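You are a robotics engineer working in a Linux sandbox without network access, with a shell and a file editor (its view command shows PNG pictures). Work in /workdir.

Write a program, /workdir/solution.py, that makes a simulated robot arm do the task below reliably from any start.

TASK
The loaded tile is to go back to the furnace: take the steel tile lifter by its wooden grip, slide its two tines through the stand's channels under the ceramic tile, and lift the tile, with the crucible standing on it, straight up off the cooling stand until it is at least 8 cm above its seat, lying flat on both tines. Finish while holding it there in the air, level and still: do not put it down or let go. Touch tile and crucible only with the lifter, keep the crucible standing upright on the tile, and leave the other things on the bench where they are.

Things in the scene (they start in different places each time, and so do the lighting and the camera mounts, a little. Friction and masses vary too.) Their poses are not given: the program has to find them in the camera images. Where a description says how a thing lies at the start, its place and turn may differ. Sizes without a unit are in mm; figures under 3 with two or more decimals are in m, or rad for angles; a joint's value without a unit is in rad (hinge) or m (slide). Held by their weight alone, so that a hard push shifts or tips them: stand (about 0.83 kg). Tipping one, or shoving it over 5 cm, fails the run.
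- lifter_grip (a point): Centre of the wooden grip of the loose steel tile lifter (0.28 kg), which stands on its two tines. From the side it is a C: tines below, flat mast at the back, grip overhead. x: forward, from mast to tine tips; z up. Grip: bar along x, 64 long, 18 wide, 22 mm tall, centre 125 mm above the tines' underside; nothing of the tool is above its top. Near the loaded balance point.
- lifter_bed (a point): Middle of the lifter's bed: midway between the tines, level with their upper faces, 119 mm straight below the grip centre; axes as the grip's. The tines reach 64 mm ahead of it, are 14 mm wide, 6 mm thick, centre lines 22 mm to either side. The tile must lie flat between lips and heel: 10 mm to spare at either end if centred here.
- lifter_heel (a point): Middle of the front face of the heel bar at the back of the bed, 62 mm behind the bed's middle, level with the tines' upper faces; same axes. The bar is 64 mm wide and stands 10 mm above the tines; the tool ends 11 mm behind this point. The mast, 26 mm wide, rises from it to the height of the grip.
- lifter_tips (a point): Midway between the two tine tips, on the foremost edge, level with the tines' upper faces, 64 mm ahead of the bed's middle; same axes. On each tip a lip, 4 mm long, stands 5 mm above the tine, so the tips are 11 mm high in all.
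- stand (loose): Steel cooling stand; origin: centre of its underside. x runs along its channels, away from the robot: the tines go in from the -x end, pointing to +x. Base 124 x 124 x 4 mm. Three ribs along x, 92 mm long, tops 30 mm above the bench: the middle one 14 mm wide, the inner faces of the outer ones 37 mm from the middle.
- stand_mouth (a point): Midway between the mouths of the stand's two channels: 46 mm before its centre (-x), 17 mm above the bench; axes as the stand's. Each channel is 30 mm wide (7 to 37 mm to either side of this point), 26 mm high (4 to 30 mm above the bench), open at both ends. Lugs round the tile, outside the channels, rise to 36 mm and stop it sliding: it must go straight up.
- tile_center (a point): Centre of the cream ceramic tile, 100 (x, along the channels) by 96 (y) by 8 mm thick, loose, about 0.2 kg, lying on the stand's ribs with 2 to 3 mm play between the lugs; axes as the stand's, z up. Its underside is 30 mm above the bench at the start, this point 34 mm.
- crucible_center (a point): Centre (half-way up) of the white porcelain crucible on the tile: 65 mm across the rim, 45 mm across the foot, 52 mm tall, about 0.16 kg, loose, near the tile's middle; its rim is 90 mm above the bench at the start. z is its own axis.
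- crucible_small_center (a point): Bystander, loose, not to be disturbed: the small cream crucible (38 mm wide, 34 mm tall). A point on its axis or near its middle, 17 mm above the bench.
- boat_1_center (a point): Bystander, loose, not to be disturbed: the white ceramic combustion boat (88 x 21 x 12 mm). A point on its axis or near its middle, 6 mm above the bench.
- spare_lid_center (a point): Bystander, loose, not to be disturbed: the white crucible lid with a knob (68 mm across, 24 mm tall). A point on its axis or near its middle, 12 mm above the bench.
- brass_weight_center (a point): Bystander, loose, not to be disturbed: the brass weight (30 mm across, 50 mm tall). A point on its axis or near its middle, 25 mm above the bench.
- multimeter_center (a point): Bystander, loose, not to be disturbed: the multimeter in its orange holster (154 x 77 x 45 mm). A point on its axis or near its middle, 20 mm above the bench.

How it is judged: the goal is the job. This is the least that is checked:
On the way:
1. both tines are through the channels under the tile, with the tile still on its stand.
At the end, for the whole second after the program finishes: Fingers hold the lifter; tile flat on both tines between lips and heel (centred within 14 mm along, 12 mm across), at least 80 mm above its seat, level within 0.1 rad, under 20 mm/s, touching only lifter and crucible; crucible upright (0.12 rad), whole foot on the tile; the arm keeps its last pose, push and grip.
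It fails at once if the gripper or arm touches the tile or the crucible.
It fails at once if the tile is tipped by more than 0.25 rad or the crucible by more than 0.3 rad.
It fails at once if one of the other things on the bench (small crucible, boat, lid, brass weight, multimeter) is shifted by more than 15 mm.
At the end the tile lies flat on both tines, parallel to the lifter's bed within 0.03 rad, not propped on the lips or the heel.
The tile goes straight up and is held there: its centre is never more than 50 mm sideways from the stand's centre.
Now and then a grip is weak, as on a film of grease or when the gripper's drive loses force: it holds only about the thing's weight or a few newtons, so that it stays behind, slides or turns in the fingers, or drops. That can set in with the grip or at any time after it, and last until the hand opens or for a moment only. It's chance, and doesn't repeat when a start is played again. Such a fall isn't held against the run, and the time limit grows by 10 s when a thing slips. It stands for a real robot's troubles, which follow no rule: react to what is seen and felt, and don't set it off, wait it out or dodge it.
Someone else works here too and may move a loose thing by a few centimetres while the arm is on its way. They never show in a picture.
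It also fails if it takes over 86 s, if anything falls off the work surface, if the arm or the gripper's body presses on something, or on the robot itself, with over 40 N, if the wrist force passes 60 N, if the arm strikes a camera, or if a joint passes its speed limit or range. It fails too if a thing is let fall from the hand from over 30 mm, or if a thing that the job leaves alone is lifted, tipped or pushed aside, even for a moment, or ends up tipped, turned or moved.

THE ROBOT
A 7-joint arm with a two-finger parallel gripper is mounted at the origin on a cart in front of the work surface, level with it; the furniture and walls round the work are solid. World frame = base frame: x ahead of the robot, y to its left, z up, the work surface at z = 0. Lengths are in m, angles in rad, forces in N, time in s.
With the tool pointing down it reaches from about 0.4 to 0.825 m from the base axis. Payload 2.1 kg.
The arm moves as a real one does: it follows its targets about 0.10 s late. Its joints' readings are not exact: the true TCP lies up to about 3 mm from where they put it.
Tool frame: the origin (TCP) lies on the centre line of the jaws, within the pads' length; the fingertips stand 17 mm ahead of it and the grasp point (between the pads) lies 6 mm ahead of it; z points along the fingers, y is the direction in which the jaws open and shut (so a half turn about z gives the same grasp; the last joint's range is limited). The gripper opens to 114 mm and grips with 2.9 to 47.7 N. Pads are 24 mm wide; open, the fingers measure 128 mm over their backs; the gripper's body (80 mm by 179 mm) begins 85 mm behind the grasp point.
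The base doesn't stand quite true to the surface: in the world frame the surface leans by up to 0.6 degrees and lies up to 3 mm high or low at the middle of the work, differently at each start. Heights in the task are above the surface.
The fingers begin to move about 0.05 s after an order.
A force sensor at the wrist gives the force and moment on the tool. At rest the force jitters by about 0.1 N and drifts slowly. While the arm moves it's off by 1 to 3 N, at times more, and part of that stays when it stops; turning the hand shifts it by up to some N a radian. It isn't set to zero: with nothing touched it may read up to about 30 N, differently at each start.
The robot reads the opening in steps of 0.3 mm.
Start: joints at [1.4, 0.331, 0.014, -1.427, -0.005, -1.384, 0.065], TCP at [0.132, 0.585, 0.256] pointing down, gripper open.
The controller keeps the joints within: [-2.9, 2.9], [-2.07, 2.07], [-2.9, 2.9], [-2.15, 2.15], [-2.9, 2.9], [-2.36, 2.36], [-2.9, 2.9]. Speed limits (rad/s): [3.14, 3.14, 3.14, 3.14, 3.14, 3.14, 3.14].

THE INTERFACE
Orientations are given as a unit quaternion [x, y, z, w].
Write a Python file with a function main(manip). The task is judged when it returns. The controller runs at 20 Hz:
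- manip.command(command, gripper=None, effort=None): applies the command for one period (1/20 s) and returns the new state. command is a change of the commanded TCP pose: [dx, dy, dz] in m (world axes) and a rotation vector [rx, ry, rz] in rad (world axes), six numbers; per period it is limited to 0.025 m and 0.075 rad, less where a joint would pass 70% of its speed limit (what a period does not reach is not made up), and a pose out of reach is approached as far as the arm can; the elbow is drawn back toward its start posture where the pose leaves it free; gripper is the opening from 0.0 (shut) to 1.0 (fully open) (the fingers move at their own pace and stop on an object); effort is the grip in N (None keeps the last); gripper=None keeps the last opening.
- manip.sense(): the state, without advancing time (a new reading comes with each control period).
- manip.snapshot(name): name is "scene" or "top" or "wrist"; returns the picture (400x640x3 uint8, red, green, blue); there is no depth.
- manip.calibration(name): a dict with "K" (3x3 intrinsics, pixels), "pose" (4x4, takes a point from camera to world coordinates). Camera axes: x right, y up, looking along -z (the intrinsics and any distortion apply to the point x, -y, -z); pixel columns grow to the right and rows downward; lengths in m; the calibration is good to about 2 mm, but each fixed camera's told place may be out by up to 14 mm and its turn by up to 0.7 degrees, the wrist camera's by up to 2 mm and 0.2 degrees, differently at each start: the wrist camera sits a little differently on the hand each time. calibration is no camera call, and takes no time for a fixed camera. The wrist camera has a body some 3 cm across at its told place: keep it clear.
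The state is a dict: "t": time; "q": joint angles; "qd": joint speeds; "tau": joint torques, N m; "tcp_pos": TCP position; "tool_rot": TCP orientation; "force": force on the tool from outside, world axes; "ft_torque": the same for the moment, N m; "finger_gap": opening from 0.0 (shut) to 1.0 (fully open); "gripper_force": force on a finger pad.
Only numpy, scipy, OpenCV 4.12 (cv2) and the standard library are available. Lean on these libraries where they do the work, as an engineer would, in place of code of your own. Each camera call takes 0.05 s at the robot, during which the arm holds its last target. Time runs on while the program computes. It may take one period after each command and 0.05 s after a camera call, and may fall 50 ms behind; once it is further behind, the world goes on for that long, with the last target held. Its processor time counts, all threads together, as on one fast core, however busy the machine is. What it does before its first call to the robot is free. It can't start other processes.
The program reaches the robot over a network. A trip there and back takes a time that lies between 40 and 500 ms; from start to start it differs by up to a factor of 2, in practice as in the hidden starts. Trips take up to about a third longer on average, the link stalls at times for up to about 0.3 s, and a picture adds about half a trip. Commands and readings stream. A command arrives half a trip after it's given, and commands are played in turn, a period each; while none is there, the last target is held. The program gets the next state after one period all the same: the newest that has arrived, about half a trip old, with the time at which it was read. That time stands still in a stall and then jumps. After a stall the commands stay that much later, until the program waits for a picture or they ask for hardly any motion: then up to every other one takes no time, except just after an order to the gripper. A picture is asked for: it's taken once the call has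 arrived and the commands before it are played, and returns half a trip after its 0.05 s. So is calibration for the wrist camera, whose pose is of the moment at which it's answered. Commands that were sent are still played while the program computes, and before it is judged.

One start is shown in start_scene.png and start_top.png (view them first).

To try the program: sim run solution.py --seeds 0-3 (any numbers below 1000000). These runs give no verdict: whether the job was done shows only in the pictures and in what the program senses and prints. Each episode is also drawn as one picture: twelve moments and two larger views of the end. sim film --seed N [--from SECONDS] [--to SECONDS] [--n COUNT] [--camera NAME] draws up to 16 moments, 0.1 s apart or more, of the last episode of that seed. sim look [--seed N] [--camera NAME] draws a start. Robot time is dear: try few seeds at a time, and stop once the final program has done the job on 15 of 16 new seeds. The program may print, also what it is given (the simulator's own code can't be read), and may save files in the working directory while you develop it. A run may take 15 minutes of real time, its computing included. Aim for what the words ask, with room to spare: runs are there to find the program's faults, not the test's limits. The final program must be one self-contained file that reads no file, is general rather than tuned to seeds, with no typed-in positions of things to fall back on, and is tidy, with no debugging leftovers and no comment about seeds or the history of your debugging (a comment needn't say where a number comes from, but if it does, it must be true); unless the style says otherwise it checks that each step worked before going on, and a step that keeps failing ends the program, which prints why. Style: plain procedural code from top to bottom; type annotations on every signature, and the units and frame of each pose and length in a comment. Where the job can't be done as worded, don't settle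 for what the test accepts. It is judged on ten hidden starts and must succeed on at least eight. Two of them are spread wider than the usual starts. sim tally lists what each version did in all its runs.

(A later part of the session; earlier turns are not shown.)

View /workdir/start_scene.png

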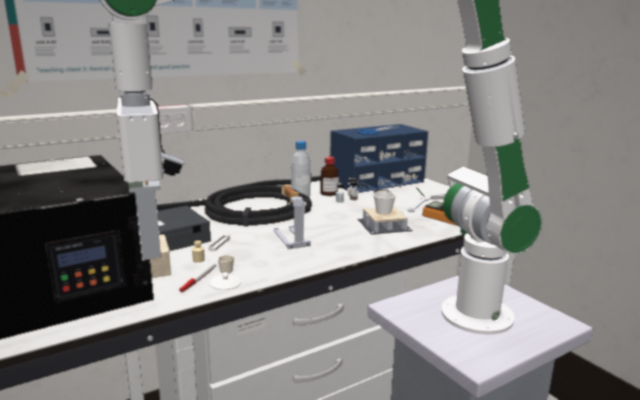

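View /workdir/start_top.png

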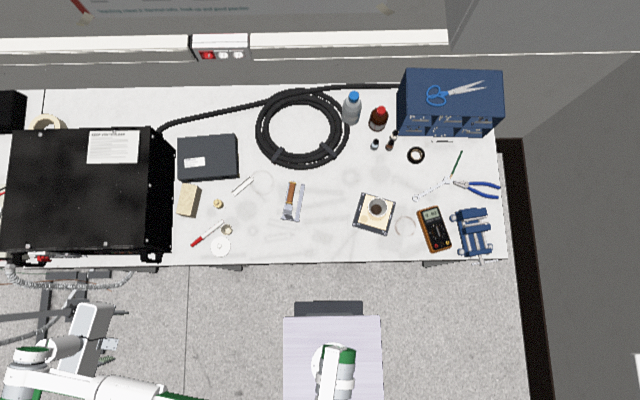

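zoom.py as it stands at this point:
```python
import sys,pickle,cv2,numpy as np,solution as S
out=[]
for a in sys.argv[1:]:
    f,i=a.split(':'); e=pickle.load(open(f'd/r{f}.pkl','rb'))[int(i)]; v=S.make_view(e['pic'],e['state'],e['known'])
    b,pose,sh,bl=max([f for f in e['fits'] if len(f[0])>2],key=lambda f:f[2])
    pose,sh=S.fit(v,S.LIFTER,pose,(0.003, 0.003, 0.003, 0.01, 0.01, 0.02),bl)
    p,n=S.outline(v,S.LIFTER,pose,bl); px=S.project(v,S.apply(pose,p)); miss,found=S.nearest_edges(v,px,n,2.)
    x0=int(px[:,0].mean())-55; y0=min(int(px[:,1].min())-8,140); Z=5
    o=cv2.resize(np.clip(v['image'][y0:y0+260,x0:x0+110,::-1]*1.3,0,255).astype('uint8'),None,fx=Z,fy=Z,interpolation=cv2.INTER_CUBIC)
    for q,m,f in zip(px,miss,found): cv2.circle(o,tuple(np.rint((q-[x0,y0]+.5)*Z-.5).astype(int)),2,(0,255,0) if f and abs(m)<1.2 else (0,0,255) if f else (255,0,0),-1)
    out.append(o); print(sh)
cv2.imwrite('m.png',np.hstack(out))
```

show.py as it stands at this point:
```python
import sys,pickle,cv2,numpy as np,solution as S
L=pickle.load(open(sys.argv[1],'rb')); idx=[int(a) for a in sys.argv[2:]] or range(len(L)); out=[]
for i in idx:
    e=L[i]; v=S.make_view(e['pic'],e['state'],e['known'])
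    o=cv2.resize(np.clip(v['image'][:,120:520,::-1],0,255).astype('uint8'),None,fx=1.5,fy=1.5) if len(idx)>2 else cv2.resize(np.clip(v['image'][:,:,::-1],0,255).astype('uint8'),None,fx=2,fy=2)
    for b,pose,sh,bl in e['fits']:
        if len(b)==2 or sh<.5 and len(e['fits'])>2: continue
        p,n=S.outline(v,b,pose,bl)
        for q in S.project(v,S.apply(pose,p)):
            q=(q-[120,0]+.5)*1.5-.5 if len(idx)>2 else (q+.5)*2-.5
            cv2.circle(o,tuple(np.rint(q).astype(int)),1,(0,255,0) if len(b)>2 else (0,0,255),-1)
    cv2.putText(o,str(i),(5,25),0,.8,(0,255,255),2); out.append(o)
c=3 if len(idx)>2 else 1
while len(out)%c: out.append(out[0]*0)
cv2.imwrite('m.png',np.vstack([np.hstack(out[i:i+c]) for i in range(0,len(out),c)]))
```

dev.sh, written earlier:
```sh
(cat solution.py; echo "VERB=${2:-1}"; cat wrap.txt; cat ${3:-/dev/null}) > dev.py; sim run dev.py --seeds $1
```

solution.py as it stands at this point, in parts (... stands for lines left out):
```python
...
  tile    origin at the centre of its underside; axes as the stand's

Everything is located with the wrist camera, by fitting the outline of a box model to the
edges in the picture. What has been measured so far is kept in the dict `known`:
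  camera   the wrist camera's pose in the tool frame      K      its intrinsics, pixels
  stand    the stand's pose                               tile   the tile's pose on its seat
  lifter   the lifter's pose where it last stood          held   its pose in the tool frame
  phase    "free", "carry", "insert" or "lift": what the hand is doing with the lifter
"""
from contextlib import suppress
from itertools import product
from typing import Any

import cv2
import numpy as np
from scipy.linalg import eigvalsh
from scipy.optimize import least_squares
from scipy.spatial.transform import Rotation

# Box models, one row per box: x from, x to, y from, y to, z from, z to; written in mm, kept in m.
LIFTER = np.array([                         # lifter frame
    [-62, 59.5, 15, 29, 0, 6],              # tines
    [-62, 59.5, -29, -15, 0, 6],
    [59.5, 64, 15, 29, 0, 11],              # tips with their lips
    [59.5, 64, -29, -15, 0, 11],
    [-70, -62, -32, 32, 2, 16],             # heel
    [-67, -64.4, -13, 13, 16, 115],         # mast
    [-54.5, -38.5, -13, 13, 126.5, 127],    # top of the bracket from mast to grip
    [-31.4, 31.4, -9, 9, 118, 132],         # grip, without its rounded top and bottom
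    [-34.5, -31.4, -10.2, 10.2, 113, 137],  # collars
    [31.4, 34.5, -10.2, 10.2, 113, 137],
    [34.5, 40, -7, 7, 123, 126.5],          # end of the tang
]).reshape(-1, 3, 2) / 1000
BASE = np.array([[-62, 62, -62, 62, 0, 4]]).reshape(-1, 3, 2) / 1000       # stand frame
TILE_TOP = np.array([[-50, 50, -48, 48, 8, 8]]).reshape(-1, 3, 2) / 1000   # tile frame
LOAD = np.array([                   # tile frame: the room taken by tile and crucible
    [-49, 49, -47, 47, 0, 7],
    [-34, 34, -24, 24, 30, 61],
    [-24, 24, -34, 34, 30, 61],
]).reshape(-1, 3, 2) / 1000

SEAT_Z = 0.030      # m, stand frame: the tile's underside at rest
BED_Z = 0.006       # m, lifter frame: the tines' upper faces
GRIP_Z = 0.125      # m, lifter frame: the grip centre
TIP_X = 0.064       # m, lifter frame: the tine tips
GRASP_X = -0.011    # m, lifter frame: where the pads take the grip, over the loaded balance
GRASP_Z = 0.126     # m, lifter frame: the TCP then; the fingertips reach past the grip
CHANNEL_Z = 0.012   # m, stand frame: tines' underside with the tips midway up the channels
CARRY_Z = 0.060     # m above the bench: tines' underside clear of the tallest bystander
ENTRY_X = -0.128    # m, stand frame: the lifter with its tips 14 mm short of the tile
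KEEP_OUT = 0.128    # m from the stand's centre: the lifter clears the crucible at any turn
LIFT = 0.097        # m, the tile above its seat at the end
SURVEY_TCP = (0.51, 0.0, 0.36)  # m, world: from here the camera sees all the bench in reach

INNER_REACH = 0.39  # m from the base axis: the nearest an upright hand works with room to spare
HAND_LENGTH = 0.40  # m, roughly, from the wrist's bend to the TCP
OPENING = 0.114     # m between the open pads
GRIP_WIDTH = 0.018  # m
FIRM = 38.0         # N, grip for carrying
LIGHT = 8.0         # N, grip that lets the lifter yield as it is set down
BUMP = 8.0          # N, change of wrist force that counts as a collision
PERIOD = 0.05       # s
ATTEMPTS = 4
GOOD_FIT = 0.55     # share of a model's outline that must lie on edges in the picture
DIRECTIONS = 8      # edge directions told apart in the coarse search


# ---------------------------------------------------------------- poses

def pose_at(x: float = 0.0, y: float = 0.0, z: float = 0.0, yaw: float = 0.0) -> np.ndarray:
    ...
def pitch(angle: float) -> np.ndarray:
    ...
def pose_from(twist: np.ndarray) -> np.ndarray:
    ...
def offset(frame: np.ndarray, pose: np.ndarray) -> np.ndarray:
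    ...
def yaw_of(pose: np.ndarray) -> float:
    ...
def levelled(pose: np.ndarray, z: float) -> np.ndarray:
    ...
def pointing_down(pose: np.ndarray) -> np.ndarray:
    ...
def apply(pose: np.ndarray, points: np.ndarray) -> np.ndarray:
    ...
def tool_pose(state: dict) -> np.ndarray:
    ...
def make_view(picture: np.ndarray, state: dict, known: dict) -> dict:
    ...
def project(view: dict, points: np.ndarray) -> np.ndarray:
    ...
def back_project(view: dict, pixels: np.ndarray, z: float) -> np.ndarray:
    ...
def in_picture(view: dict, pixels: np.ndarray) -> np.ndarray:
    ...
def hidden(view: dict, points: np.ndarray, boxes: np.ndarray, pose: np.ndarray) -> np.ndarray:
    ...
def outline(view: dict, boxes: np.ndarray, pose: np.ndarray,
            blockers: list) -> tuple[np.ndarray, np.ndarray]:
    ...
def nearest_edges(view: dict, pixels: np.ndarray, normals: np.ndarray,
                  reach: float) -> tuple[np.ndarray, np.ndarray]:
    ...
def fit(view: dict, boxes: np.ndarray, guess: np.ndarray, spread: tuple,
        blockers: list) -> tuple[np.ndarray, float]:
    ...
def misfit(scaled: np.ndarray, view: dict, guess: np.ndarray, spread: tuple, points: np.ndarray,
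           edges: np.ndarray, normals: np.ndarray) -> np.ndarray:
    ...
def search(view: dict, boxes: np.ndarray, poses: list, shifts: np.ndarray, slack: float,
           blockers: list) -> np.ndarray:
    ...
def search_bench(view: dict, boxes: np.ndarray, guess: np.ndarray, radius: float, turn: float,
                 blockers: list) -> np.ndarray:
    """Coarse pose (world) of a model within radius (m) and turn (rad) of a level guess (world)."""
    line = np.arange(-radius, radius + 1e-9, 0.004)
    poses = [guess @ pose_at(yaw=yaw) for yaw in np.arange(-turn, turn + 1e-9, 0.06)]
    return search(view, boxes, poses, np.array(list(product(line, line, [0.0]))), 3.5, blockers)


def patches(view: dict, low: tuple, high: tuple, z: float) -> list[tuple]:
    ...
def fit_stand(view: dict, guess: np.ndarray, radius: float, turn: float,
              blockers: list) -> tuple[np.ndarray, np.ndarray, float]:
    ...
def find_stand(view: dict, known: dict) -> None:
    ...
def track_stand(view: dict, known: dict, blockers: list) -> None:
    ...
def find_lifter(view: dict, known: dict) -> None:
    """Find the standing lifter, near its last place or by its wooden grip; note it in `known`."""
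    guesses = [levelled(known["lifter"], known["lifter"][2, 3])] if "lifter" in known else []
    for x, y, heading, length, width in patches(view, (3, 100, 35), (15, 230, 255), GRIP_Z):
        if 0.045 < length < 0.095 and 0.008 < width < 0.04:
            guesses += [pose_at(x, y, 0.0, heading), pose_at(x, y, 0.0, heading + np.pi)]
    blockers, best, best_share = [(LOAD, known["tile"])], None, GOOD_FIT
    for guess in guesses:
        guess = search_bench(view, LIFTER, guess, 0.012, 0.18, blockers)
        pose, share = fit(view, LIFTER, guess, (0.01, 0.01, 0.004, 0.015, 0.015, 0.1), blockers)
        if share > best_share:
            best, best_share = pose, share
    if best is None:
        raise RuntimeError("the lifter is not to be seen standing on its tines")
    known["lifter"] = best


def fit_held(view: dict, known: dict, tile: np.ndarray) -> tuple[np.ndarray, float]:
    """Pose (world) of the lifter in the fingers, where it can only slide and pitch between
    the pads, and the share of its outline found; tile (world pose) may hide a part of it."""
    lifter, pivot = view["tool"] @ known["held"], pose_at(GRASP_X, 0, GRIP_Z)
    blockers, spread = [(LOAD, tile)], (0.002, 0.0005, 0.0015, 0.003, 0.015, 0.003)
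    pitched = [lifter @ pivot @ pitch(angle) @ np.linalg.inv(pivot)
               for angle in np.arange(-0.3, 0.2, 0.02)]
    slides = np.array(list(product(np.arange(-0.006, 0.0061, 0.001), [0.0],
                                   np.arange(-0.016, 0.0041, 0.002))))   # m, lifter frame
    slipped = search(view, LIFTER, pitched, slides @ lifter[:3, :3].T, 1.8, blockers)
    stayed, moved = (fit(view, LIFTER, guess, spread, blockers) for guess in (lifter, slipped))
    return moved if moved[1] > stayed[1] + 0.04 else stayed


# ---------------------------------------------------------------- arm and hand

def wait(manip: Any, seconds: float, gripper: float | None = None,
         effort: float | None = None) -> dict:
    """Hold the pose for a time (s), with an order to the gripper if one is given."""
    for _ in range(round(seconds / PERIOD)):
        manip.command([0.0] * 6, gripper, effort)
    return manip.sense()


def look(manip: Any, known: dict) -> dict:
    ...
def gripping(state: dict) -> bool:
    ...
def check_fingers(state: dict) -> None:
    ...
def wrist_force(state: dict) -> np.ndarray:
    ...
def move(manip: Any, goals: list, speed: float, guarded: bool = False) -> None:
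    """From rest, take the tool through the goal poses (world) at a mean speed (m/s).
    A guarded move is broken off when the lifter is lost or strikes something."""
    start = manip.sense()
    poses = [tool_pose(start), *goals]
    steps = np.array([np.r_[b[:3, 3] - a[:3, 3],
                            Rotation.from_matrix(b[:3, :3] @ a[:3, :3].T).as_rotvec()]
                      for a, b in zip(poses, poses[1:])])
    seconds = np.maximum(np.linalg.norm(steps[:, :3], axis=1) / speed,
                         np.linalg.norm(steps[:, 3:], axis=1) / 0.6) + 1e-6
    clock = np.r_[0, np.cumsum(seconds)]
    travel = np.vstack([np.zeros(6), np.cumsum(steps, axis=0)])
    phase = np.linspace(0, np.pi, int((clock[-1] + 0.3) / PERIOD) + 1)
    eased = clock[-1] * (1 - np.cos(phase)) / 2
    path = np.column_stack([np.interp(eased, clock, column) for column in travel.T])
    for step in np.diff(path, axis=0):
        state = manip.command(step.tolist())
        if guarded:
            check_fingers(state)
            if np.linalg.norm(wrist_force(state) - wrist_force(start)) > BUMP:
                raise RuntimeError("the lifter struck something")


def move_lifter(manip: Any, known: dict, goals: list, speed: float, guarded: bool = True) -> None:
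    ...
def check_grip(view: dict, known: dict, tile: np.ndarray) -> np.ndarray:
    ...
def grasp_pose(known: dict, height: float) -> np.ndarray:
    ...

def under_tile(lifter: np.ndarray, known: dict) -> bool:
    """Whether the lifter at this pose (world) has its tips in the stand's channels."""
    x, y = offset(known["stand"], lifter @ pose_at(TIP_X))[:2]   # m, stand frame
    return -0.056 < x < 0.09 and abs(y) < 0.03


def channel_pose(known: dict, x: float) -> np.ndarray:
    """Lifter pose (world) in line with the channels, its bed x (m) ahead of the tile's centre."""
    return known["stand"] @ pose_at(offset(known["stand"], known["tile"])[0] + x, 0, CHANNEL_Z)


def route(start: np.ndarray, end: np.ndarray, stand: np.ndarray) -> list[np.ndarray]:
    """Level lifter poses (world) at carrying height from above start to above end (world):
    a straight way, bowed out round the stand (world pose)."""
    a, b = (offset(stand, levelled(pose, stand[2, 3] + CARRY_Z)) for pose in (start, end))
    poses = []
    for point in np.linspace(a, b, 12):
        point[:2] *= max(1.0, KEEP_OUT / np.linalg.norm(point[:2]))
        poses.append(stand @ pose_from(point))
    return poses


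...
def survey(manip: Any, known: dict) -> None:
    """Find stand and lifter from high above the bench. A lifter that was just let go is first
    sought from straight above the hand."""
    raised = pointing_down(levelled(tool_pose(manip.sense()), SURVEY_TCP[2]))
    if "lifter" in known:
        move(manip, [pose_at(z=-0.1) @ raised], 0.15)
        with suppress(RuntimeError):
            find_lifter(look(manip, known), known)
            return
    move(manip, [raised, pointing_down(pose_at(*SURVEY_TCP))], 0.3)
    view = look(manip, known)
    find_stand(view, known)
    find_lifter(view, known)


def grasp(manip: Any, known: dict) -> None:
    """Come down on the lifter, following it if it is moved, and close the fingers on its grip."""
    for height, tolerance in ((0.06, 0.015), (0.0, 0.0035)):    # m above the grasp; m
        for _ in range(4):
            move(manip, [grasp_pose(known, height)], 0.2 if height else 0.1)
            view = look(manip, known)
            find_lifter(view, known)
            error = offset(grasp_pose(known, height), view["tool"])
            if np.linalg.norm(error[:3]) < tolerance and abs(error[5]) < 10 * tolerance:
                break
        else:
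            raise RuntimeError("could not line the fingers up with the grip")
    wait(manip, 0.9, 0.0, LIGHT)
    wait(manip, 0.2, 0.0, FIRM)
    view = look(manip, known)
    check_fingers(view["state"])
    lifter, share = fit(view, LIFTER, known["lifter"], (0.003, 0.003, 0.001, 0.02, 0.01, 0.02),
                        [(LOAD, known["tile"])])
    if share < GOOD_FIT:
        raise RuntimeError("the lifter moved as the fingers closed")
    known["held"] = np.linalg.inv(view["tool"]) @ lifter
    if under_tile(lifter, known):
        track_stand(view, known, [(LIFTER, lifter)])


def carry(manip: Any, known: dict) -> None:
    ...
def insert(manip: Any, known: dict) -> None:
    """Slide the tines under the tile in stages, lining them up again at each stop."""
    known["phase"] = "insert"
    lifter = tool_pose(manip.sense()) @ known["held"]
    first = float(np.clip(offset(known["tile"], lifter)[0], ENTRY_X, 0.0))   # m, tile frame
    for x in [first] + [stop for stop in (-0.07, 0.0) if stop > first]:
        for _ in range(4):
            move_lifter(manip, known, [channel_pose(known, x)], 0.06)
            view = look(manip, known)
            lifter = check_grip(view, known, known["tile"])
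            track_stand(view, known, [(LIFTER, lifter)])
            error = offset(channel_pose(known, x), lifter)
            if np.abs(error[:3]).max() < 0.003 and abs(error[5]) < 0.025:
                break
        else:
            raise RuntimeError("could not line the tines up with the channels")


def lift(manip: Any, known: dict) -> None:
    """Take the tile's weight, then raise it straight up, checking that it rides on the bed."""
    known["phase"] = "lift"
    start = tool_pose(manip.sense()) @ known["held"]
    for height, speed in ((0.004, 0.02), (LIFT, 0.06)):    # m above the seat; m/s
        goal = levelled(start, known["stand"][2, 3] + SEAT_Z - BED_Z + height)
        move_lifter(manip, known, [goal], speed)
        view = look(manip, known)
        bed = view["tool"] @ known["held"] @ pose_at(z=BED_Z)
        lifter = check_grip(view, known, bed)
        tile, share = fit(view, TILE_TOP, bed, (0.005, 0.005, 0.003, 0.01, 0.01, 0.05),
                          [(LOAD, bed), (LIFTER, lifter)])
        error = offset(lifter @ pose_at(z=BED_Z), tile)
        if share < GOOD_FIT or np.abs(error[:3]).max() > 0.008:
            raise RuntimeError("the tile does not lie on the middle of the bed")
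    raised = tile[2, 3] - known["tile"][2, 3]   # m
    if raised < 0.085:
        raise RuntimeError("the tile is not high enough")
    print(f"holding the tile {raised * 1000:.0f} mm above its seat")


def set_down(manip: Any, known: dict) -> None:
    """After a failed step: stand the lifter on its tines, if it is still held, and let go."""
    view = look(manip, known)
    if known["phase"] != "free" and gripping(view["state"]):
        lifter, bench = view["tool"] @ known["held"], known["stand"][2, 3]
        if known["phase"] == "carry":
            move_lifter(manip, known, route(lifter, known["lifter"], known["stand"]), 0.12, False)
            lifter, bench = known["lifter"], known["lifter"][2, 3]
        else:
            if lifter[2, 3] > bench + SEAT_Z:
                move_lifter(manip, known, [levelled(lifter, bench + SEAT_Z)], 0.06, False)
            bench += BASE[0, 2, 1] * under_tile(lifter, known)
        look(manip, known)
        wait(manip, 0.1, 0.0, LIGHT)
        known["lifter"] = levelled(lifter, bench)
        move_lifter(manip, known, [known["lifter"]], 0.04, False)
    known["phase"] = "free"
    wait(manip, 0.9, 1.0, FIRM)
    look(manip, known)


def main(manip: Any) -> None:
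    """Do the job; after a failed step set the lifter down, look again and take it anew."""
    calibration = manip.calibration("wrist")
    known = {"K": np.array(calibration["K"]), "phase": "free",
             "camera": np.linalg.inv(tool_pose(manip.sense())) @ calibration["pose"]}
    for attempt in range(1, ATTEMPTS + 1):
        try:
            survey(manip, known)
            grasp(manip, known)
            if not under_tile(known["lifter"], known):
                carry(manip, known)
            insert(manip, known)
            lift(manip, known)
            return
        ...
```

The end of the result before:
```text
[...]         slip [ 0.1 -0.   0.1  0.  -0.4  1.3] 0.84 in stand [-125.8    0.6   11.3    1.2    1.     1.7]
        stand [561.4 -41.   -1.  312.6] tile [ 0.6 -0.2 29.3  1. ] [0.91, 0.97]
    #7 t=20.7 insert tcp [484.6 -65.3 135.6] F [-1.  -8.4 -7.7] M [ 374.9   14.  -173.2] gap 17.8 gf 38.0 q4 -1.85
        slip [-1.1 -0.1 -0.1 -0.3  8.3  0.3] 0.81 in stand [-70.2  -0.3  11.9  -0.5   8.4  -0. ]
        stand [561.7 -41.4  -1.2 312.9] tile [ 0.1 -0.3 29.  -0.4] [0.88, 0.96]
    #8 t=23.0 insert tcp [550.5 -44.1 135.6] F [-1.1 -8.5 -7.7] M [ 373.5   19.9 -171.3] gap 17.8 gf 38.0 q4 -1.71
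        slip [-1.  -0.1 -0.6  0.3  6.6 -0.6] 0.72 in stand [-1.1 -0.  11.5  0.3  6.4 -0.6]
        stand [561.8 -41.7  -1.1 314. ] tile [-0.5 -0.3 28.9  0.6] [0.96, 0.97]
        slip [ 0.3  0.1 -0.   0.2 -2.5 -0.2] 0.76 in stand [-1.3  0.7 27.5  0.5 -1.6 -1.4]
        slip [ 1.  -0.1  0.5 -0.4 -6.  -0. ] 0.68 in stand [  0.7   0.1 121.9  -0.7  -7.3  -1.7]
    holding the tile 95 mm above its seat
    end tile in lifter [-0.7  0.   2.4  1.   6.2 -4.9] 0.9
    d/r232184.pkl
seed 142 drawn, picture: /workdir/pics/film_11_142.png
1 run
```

```bash
cd /workdir; sim film --seed 100 --from 15.5 --to 22 --n 12 --camera wrist; python3 zoom.py 231244:6 231244:8 232184:10; cp m.png m2.png;  python3 show.py d/r231809.pkl 5 6 7 8 9 10
```

View /workdir/m.png

View /workdir/m2.png

View /workdir/pics/film_10_100.png

```text
picture: /workdir/pics/part_0_100.png
0.7020027988682195
0.6320619798906635
0.6629159693110437
```

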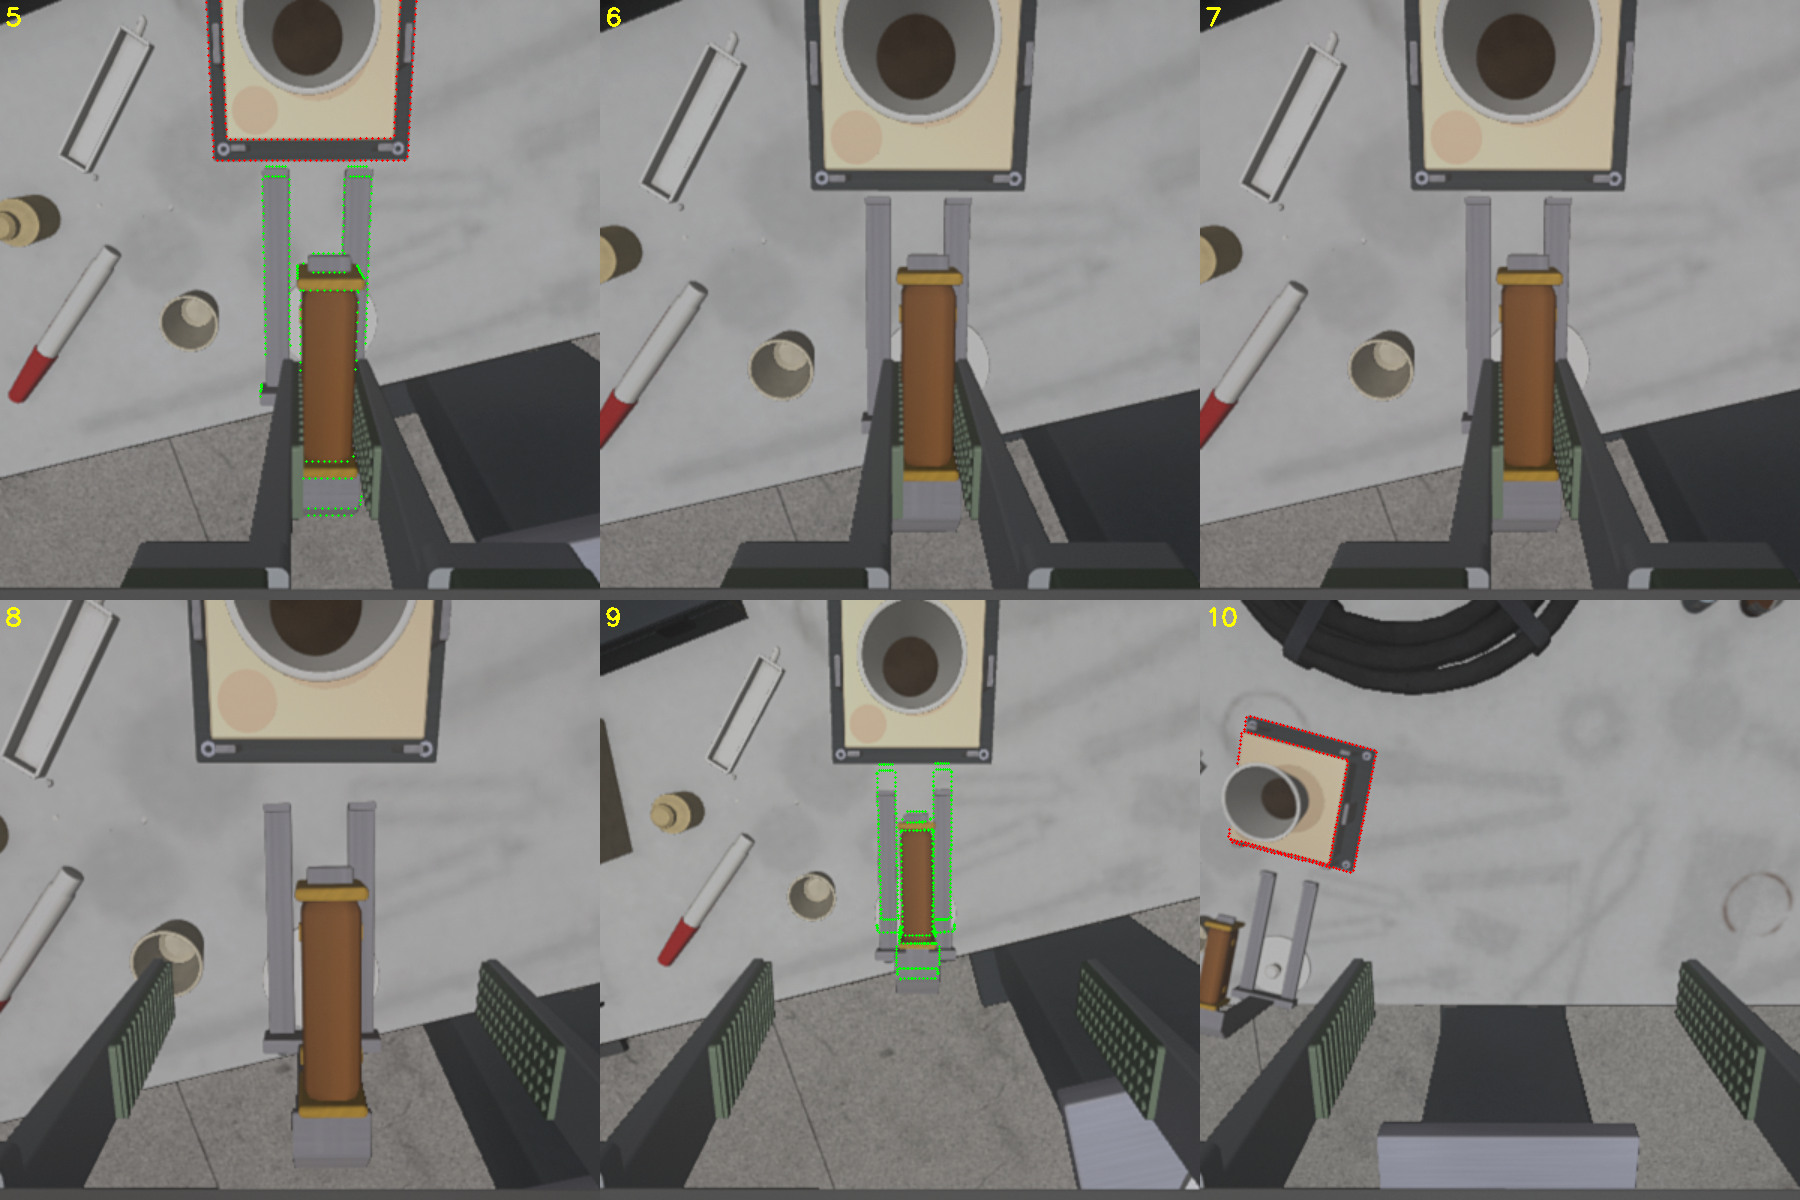

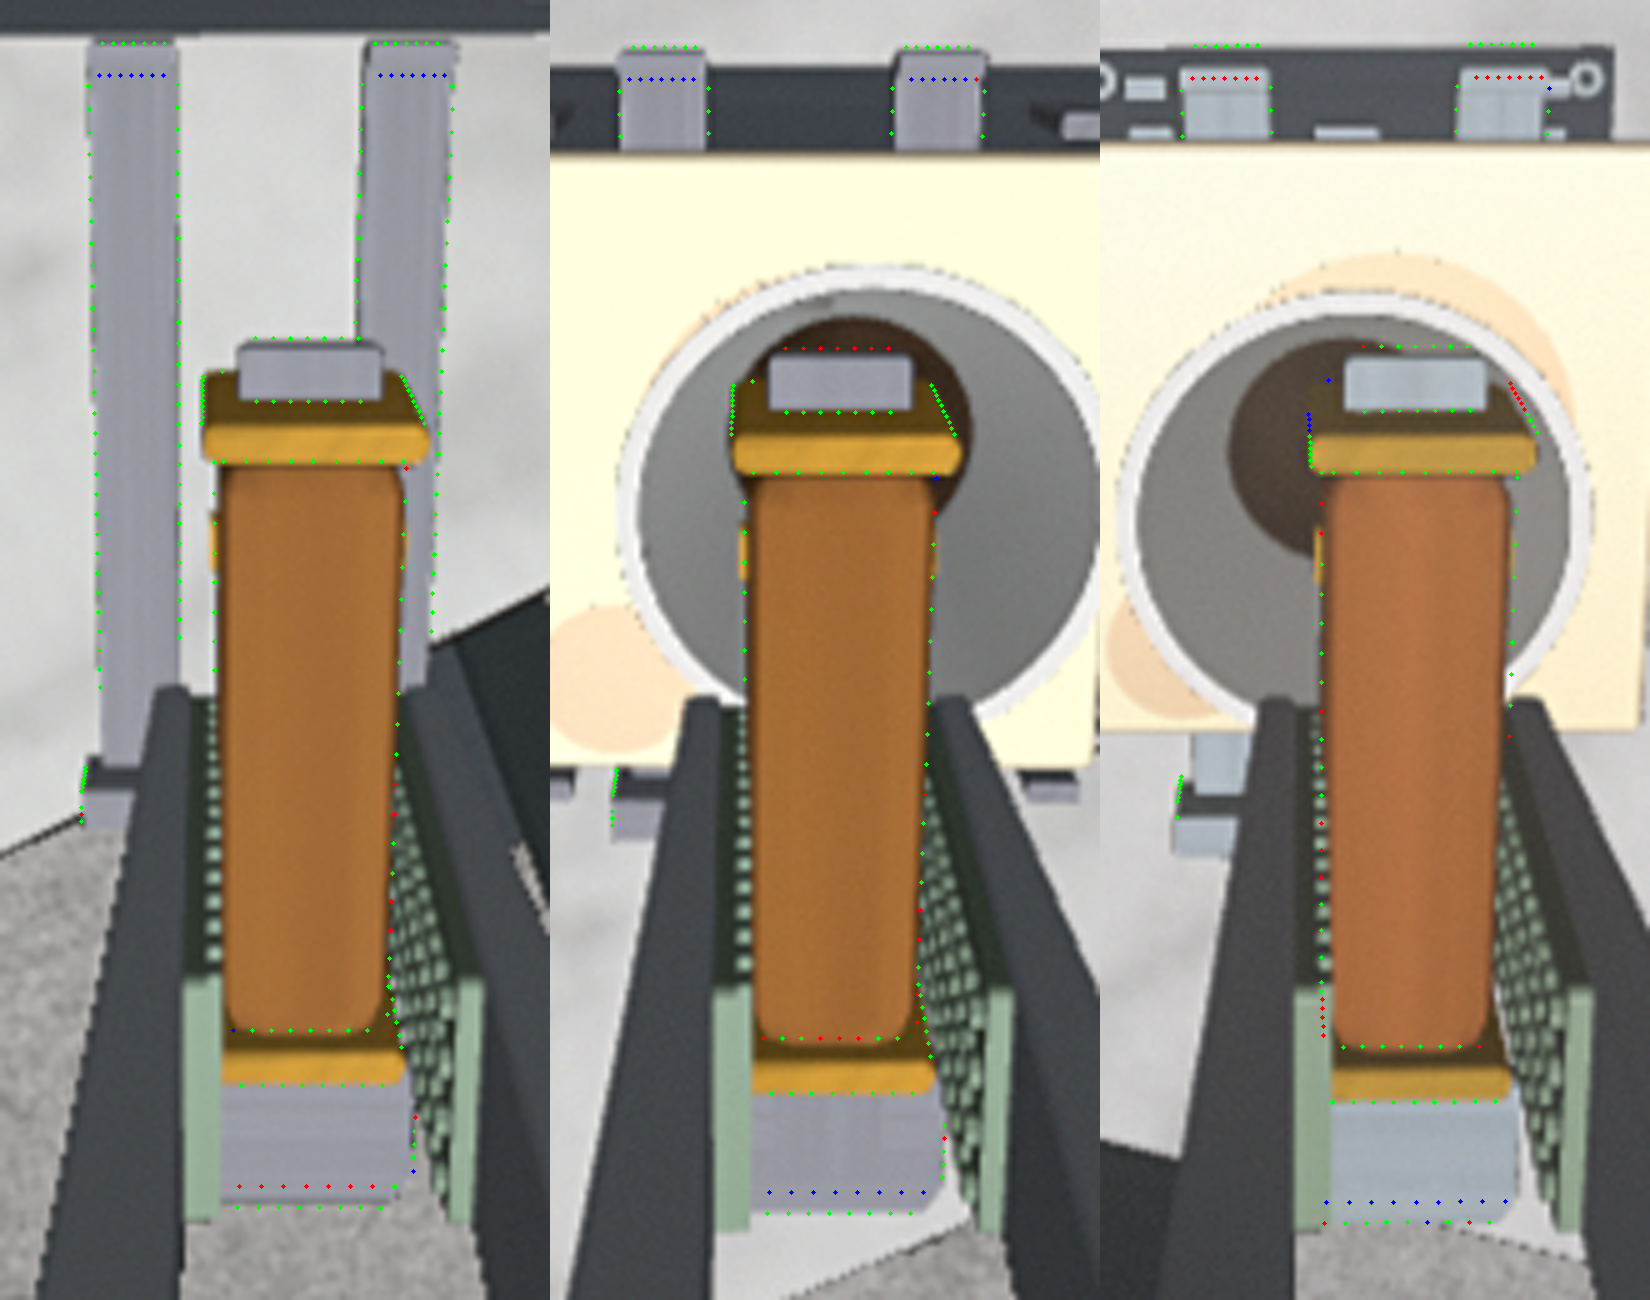

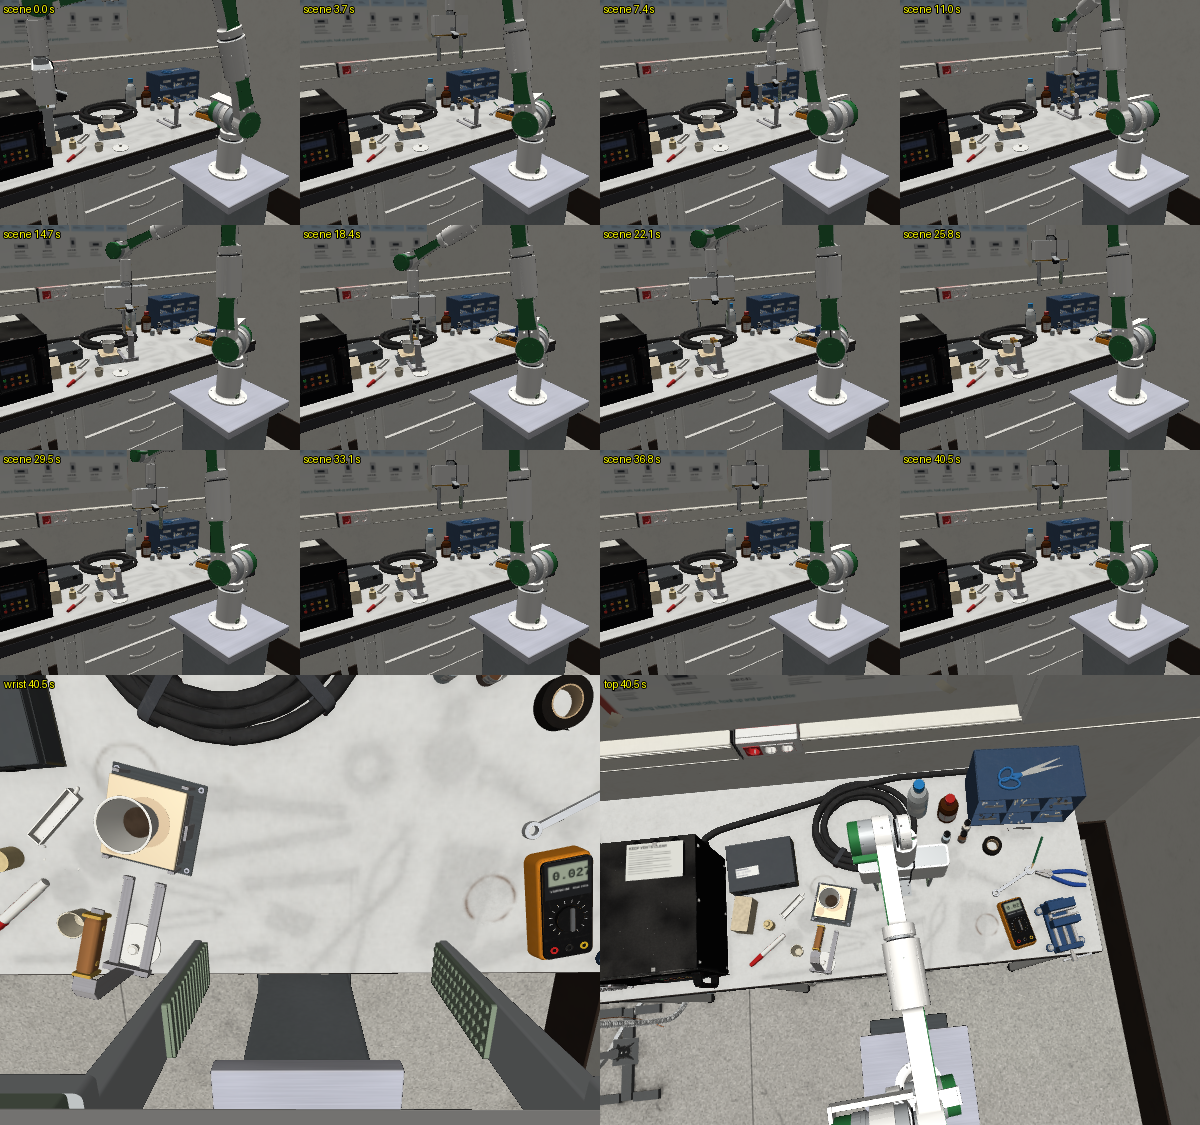

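```bash
cd /workdir; cat > ed.py <<'E'
s=open('solution.py').read()
def R(a,b):
    global s
    assert s.count(a)==1,a
    s=s.replace(a,b)
def F(a,b,t):
    global s
    i=s.index(a); j=s.index(b,i); s=s[:i]+t+s[j:]
F('    [-62, 59.5, 15','    [-70, -62','''    [-62, 64, 15, 29, 0, 6],                # tines
    [-62, 64, -29, -15, 0, 6],
    [63.5, 64, 15, 29, 6, 11],              # fronts of the lips
    [63.5, 64, -29, -15, 6, 11],
''')
R('GOOD_FIT = 0.55','GOOD_FIT = 0.5 ')
R('''CHANNEL_Z = 0.012   # m, stand frame: tines' underside with the tips midway up the channels
''','''CHANNEL_Z = 0.0125  # m, stand frame: tines' underside with the tips midway up the channels
NOSE_DOWN = 0.35    # rad, pitch on entering the channels: the heel passes over things before them
SLANT = 0.012       # m, the most the slanting tines may rise from their tips to the tile's edge
''')
F('def fit_held','# ---------------------------------------------------------------- arm','''def fit_held(view: dict, known: dict, tile: np.ndarray) -> tuple[np.ndarray, float]:
    """Pose (world) of the lifter in the fingers, and the share of its outline found. It is where
    it was unless a slide and a pitch between the pads explain the picture clearly better.
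    The tile (world pose) may hide a part of it."""
    lifter, blockers = view["tool"] @ known["held"], [(LOAD, tile)]
    _, share = fit(view, LIFTER, lifter, (1e-5,) * 6, blockers)
    if share > 0.75:
        return lifter, share
    pivot = pose_at(GRASP_X, 0, GRIP_Z)
    pitched = [lifter @ pivot @ pitch(angle) @ np.linalg.inv(pivot)
               for angle in np.arange(-0.64, 0.25, 0.02)]
    slides = np.array(list(product(np.arange(-0.008, 0.0081, 0.001), [0.0],
                                   np.arange(-0.018, 0.0041, 0.002))))   # m, lifter frame
    slipped = search(view, LIFTER, pitched, slides @ lifter[:3, :3].T, 1.8, blockers)
    slipped, slipped_share = fit(view, LIFTER, slipped,
                                 (0.002, 0.0005, 0.0015, 0.003, 0.015, 0.003), blockers)
    return (slipped, slipped_share) if slipped_share > share + 0.12 else (lifter, share)


''')
F('    blockers, best, best_share','def fit_held','''    blockers, spread = [(LOAD, known["tile"])], (0.01, 0.01, 0.004, 0.015, 0.015, 0.1)
    fits = []
    for angle in (0.0, -0.05):    # rad: flat on the bench, or with its tips on the stand's base
        for guess in guesses:
            coarse = search_bench(view, LIFTER, guess @ pitch(angle), 0.012, 0.18, blockers)
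            fits.append(fit(view, LIFTER, coarse, spread, blockers))
        if any(share > 0.75 for _, share in fits):
            break
    if not any(share > GOOD_FIT for _, share in fits):
        raise RuntimeError("the lifter is not to be seen standing on its tines")
    known["lifter"], _ = max(fits, key=lambda found: found[1])


''')
R('of a level guess (world)','of a guess (world)')
F('def channel_pose','def route','''def channel_pose(known: dict, x: float) -> np.ndarray:
    """Lifter pose (world) on its way into the channels, with its tips x (m, negative) short of
    their last place. It is as nose-down as the channels' height allows, and level at x = 0."""
    depth = max(x + TIP_X - TILE_TOP[0, 0, 0], 0.0)    # m of the tines under the tile
    angle = NOSE_DOWN / (1 + (depth * NOSE_DOWN / SLANT) ** 4) ** 0.25 * min(-x / 0.02, 1.0)
    tips = pose_at(offset(known["stand"], known["tile"])[0] + x + TIP_X, 0,
                   CHANNEL_Z - 0.35 * depth * angle)   # stand frame
    return known["stand"] @ tips @ pitch(angle) @ pose_at(-TIP_X)


''')
R('np.linalg.norm(steps[:, 3:], axis=1) / 0.6)','np.linalg.norm(steps[:, 3:], axis=1) / min(0.6, 5 * speed))')
F('    first = float','            view = look','''    x = float(np.clip(offset(known["tile"], lifter)[0], ENTRY_X, 0.0))   # m, tile frame
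    for stop in [x] + [later for later in (-0.07, 0.0) if later > x]:
        for _ in range(4):
            way = np.linspace(x, stop, 2 + int((stop - x) / 0.003))
            move_lifter(manip, known, [channel_pose(known, along) for along in way], 0.06)
            x = stop
''')
F('def set_down','def main','''def set_down(manip: Any, known: dict) -> None:
    """After a failed step: stand the lifter on its tines, if it is still held, and let go. With
    its tips in the channels it stays there; otherwise it goes back to where it was taken."""
    view = look(manip, known)
    if known["phase"] != "free" and gripping(view["state"]):
        bed = view["tool"] @ known["held"] @ pose_at(z=BED_Z)
        lifter, share = fit_held(view, known, bed if known["phase"] == "lift" else known["tile"])
        if share > GOOD_FIT:
            known["held"] = np.linalg.inv(view["tool"]) @ lifter
        lifter, bench = view["tool"] @ known["held"], known["stand"][2, 3]
        if known["phase"] == "lift":
            place = known["inserted"]
            if lifter[2, 3] > bench + SEAT_Z:
                move_lifter(manip, known, [levelled(place, bench + SEAT_Z)], 0.06, False)
            known["lifter"] = levelled(place, bench + BASE[0, 2, 1])
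        elif known["phase"] == "insert" and under_tile(lifter, known):
            tips = levelled(lifter @ pose_at(TIP_X), bench + BASE[0, 2, 1])
            known["lifter"] = tips @ pose_at(-TIP_X)
        else:
            move_lifter(manip, known, route(lifter, known["lifter"], known["stand"]), 0.12, False)
        look(manip, known)
        wait(manip, 0.1, 0.0, LIGHT)
        move_lifter(manip, known, [known["lifter"]], 0.05, False)
        wait(manip, 0.2)
    known["phase"] = "free"
    wait(manip, 0.9, 1.0, FIRM)
    look(manip, known)


''')
R('''    start = tool_pose(manip.sense()) @ known["held"]
    for height''','''    known["inserted"] = tool_pose(manip.sense()) @ known["held"]
    for height''')
R('goal = levelled(start,','goal = levelled(known["inserted"],')
R('''  phase    "free"''','''  inserted the lifter's pose under the tile before the lift
  phase    "free"''')
open('solution.py','w').write(s)
E
python3 ed.py; OMP_NUM_THREADS=1 python3 replay.py 228095 231244 232184 230884| grep -v lifter | cut -c1-130; sh dev.sh 100
```

```text
228095
6 grasp [ 0.  -0.3 -0.  -0.9  0.6 -2.2] 0.93
7 carry [-2.4 -0.4 -6.3 -1.2 21.9 -1.2] 0.93  | 12.6 0.022 0.93 | 11.0 0.074 0.92 | 28.3 0.214 0.94
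8 carry [ 0. -0.  0.  0. -0. -0.] 0.85  | 6.8 0.044 0.91 | 14.2 0.103 0.91 | 24.5 0.200 0.88
9 insert [ 0.  0.  0. -0. -0.  0.] 0.84  | 6.0 0.034 0.93 | 12.6 0.094 0.93 | 29.1 0.234 0.93
10 insert [-0.  0.  0.  0. -0. -0.] 0.84  | 6.0 0.034 0.93 | 12.6 0.094 0.93 | 29.1 0.234 0.93
11 insert [-0.  0.  0. -0. -0.  0.] 0.74  | 5.3 0.013 0.83 | 9.5 0.073 0.83 | 26.3 0.213 0.83
12 insert [ 0.  0.  0.  0. -0.  0.] 0.88  | 6.2 0.036 0.85 | 13.2 0.096 0.84 | 29.7 0.237 0.85
13 lift [ 0.  0.  0. -0.  0. -0.] 0.88  | 6.0 0.001 0.90 | 13.2 0.097 0.88 | 24.5 0.200 0.88
14 lift [ 0. -0.  0.  0.  0. -0.] 0.89  | 6.1 0.001 0.90 | 13.2 0.096 0.88 | 29.6 0.237 0.88
15 lift [ 0.  0.  0. -0.  0.  0.] 0.89  | 6.0 0.001 0.90 | 13.2 0.096 0.88 | 29.6 0.237 0.88
16 lift [0. 0. 0. 0. 0. 0.] 0.88  | 6.0 0.001 0.89 | 13.2 0.097 0.88 | 29.7 0.237 0.88
22 grasp [-0.4 -0.1 -0.5  0.7  2.1 -1.4] 0.95
23 insert [  2.9  -0.1  -8.7  -1.2 -10.3  -0.3] 0.86  | 14.9 0.010 0.86 | 13.2 0.070 0.86 | 30.0 0.210 0.86
24 insert [ 0. -0.  0.  0. -0. -0.] 0.86  | 6.0 0.001 0.87 | 7.5 0.060 0.87 | 24.6 0.200 0.87
25 insert [ 0.  0. -0.  0.  0.  0.] 0.86  | 6.0 0.001 0.89 | 7.6 0.060 0.89 | 24.7 0.200 0.89
30 grasp [-0.3 -0.5 -0.1  2.1  1.  -0.8] 0.96
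31 insert [-0. -0.  0. -0.  0. -0.] 0.93  | 6.0 0.000 0.93 | 7.5 0.060 0.93 | 24.6 0.200 0.93
32 lift [ 0. -0.  0.  0. -0. -0.] 0.93  | 6.0 0.001 0.94 | 7.5 0.060 0.94 | 24.6 0.200 0.94
33 lift [-0. -0.  0. -0.  0. -0.] 0.83  | 5.4 0.009 0.93 | 9.1 0.069 0.93 | 26.0 0.209 0.93
231244
3 grasp [ 0.4 -0.8  0.6  0.4 -1.8  2. ] 0.89
4 carry [ 0.  0.  0. -0.  0.  0.] 0.91  | 5.9 0.001 0.90 | 7.6 0.060 0.90 | 24.7 0.200 0.90
5 carry [-0.  0.  0.  0. -0.  0.] 0.88  | 4.8 0.002 0.91 | 7.6 0.059 0.90 | 24.5 0.198 0.91
6 insert [ 0.  0.  0.  0. -0. -0.] 0.88  | 4.7 0.002 0.91 | 7.5 0.058 0.90 | 24.6 0.199 0.91
7 insert [ 0.  0.  0. -0.  0.  0.] 0.78  | 6.5 0.013 0.83 | 6.9 0.055 0.83 | 23.9 0.195 0.83
8 insert [ 0.  0.  0. -0. -0.  0.] 0.79  | 5.7 0.001 0.81 | 7.6 0.060 0.81 | 24.7 0.200 0.81
9 lift [ 0.  0. -0. -0.  0.  0.] 0.82  | 5.7 0.000 0.82 | 7.6 0.060 0.82 | 24.4 0.191 0.76
10 lift [0. 0. 0. 0. 0. 0.] 0.82  | 4.5 0.004 0.83 | 8.3 0.067 0.82 | 25.3 0.204 0.82
232184
3 grasp [-0.3 -1.3 -0.2 -2.2  0.2  0.4] 0.86
4 carry [ 0.  0.  0.  0.  0. -0.] 0.88  | 6.1 0.001 0.87 | 7.5 0.060 0.87 | 24.6 0.200 0.87
5 carry [ 0.  0.  0.  0.  0. -0.] 0.87  | 5.5 0.018 0.81 | 10.4 0.078 0.81 | 27.2 0.218 0.81
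6 insert [-0. -0.  0. -0. -0. -0.] 0.86  | 5.8 0.001 0.86 | 7.5 0.060 0.86 | 24.6 0.200 0.86
7 insert [-0. -0.  0. -0.  0. -0.] 0.8  | 5.7 0.002 0.80 | 7.9 0.061 0.80 | 23.7 0.193 0.81
8 insert [ 0.  0.  0. -0. -0.  0.] 0.81  | 5.6 0.004 0.79 | 8.2 0.063 0.79 | 25.2 0.203 0.79
9 lift [ 1.3 -0.   0.7 -0.2 -7.5  0.8] 0.81  | 5.4 0.008 0.81 | 6.6 0.055 0.74 | 25.8 0.208 0.81
10 lift [ 0. -0.  0. -0. -0.  0.] 0.68  | 7.0 0.015 0.75 | 5.3 0.045 0.75 | 22.6 0.185 0.75
230884
3 grasp [ 0.2 -0.1  0.3  1.8 -2.3  0.3] 0.86
4 carry [-0. -0.  0. -0. -0.  0.] 0.87  | 5.9 0.000 0.80 | 7.7 0.060 0.80 | 24.7 0.200 0.80
5 carry [ 0.  0.  0. -0. -0. -0.] 0.93  | 5.9 0.001 0.85 | 7.7 0.060 0.85 | 24.7 0.200 0.85
6 insert [ 0.  0.  0. -0. -0.  0.] 0.93  | 5.7 0.013 0.79 | 9.6 0.073 0.79 | 26.5 0.213 0.79
7 insert [ 0.  0.  0.  0.  0. -0.] 0.88  | 6.2 0.003 0.92 | 7.1 0.057 0.92 | 24.2 0.197 0.92
8 insert [-0.  0.  0.  0. -0.  0.] 0.85  | 5.8 0.001 0.77 | 7.8 0.061 0.77 | 24.8 0.201 0.77
9 lift [ 0.  0.  0. -0. -0.  0.] 0.87  | 6.0 0.001 0.88 | 7.5 0.060 0.88 | 24.6 0.200 0.88
10 lift [ 0. -0. -0. -0. -0.  0.] 0.78  | 6.5 0.006 0.92 | 6.7 0.054 0.92 | 23.9 0.194 0.92
seed 100: ran (27.76 s, 1.24 s of it while the program computed)
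  peaks (forces smoothed over 0.04 s; joint_speed as a share of its limit): {'wrist_N': 6.55, 'joint_speed': 0.22}
  printed:
    #0 t=3.8 free tcp [515.2  -1.3 360.9] F [ 5.6 -9.7 -5.2] M [-70.3 -90.2  83. ] gap 114.0 gf 0.0 q4 -1.38
        lifter [ 503.  -107.4    4.    -1.9   -0.9    7. ] [0.95, 0.93, 0.92, 0.95, 0.53] stand [ 550.8  206.5   -0.2 -253.8]
    #1 t=6.0 free tcp [ 491.9 -107.3  188.7] F [ 6.  -9.5 -4.6] M [ -82.  -100.3   83.2] gap 114.0 gf 0.0 q4 -1.73
        lifter [ 500.8 -108.1    2.3   -4.5    4.8    5.7] [0.94, 0.94, 0.5] stand [ 550.8  206.5   -0.2 -253.8]
    #2 t=7.8 free tcp [ 489.9 -107.7  127.4] F [ 5.7 -9.6 -5.1] M [-84.2 -89.   88.9] gap 114.0 gf 0.0 q4 -1.82
        lifter [ 501.  -108.1    1.7   -5.     2.4    7. ] [0.97, 0.43, 0.97] stand [ 550.8  206.5   -0.2 -253.8]
    #3 t=9.8 free tcp [ 490.1 -107.7  128.8] F [ 5.8 -9.4 -5.3] M [-106.3  -96.2   85.8] gap 17.8 gf 38.0 q4 -1.83
    #4 t=11.5 carry tcp [ 490.  -108.2  188.6] F [ 6.2 -9.  -8.1] M [ -90.  -128.5   85.6] gap 17.8 gf 38.0 q4 -1.76
        slip [ 0.  0.  0.  0. -0.  0.] 0.97 in stand [  31.1 -317.1   62.1   -0.1   -0.5  260.9]
    #5 t=15.6 carry tcp [415.9 241.5 186.4] F [ 5.6 -8.7 -7.8] M [ -96.9 -134.8   82.6] gap 17.8 gf 38.0 q4 -1.85
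        slip [-0.  0.  0. -0. -0.  0.] 0.97 in stand [-128.2   -0.2   59.8   -0.1    0.2   -0.6]
        stand [ 551.5  208.3   -0.1 -252.4] tile [ 0.2  1.1 29.   2.4] [0.97, 0.97]
    #6 t=17.9 insert tcp [463.2 231.8 157.4] F [ 6.1 -9.1 -6.7] M [-206.3 -578.1  115.6] gap 17.8 gf 38.0 q4 -1.57
        slip [-0.  0.  0.  0. -0. -0.] 0.84 in stand [-124.3    0.5   34.5   -0.   349.9    1.8]
        stand [ 551.5  208.     0.5 -256.2] tile [ 0.2  1.1 28.9  2.9] [0.82, 0.91]
    #7 t=19.8 insert tcp [506.3 219.3 150.5] F [ 5.7 -8.4 -6.9] M [-164.4 -453.3  104.1] gap 17.8 gf 38.0 q4 -1.54
        slip [ 0.  0. -0.  0.  0. -0.] 0.85 in stand [-67.3  -0.8  24.4  -0.6 251.8   0.7]
        stand [ 552.2  206.3    0.1 -252.1] tile [-0.8  1.  28.7 -0.1] [0.94, 0.97]
    #8 t=21.8 insert tcp [540.7 209.1 139.3] F [ 5.6 -8.3 -7.8] M [ -93.3 -131.2   85. ] gap 17.8 gf 38.0 q4 -1.65
        slip [-0.  0.  0. -0. -0.  0.] 0.91 in stand [-0.6 -0.3 12.5  0.5  0.3 -2.6]
        stand [ 551.4  207.2   -0.3 -253.5] tile [-0.8  1.  28.8  1. ] [0.94, 0.94]
    #9 t=23.7 lift tcp [539.5 208.9 154.2] F [  5.8  -9.  -11.4] M [-97.9 -83.8  81. ] gap 17.8 gf 38.0 q4 -1.63
        slip [-0.  0. -0.  0.  0. -0.] 0.87 in stand [-1.1 -1.7 27.7 -2.1  3.1  0.2]
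    #10 t=26.3 lift tcp [541.6 209.5 247.5] F [  5.6  -8.3 -11.4] M [-104.2  -76.7   80.9] gap 17.8 gf 38.0 q4 -1.50
        slip [ 0.  0.  0. -0.  0.  0.] 0.9 in stand [  1.6  -0.2 121.1   1.7  -2.4  -1.4]
    holding the tile 95 mm above its seat
    end tile in lifter [-0.9  1.4  2.6 -1.2 -3.4  4.3] 0.96
    d/r234254.pkl
seed 100 drawn, picture: /workdir/pics/film_12_100.png
1 run
```

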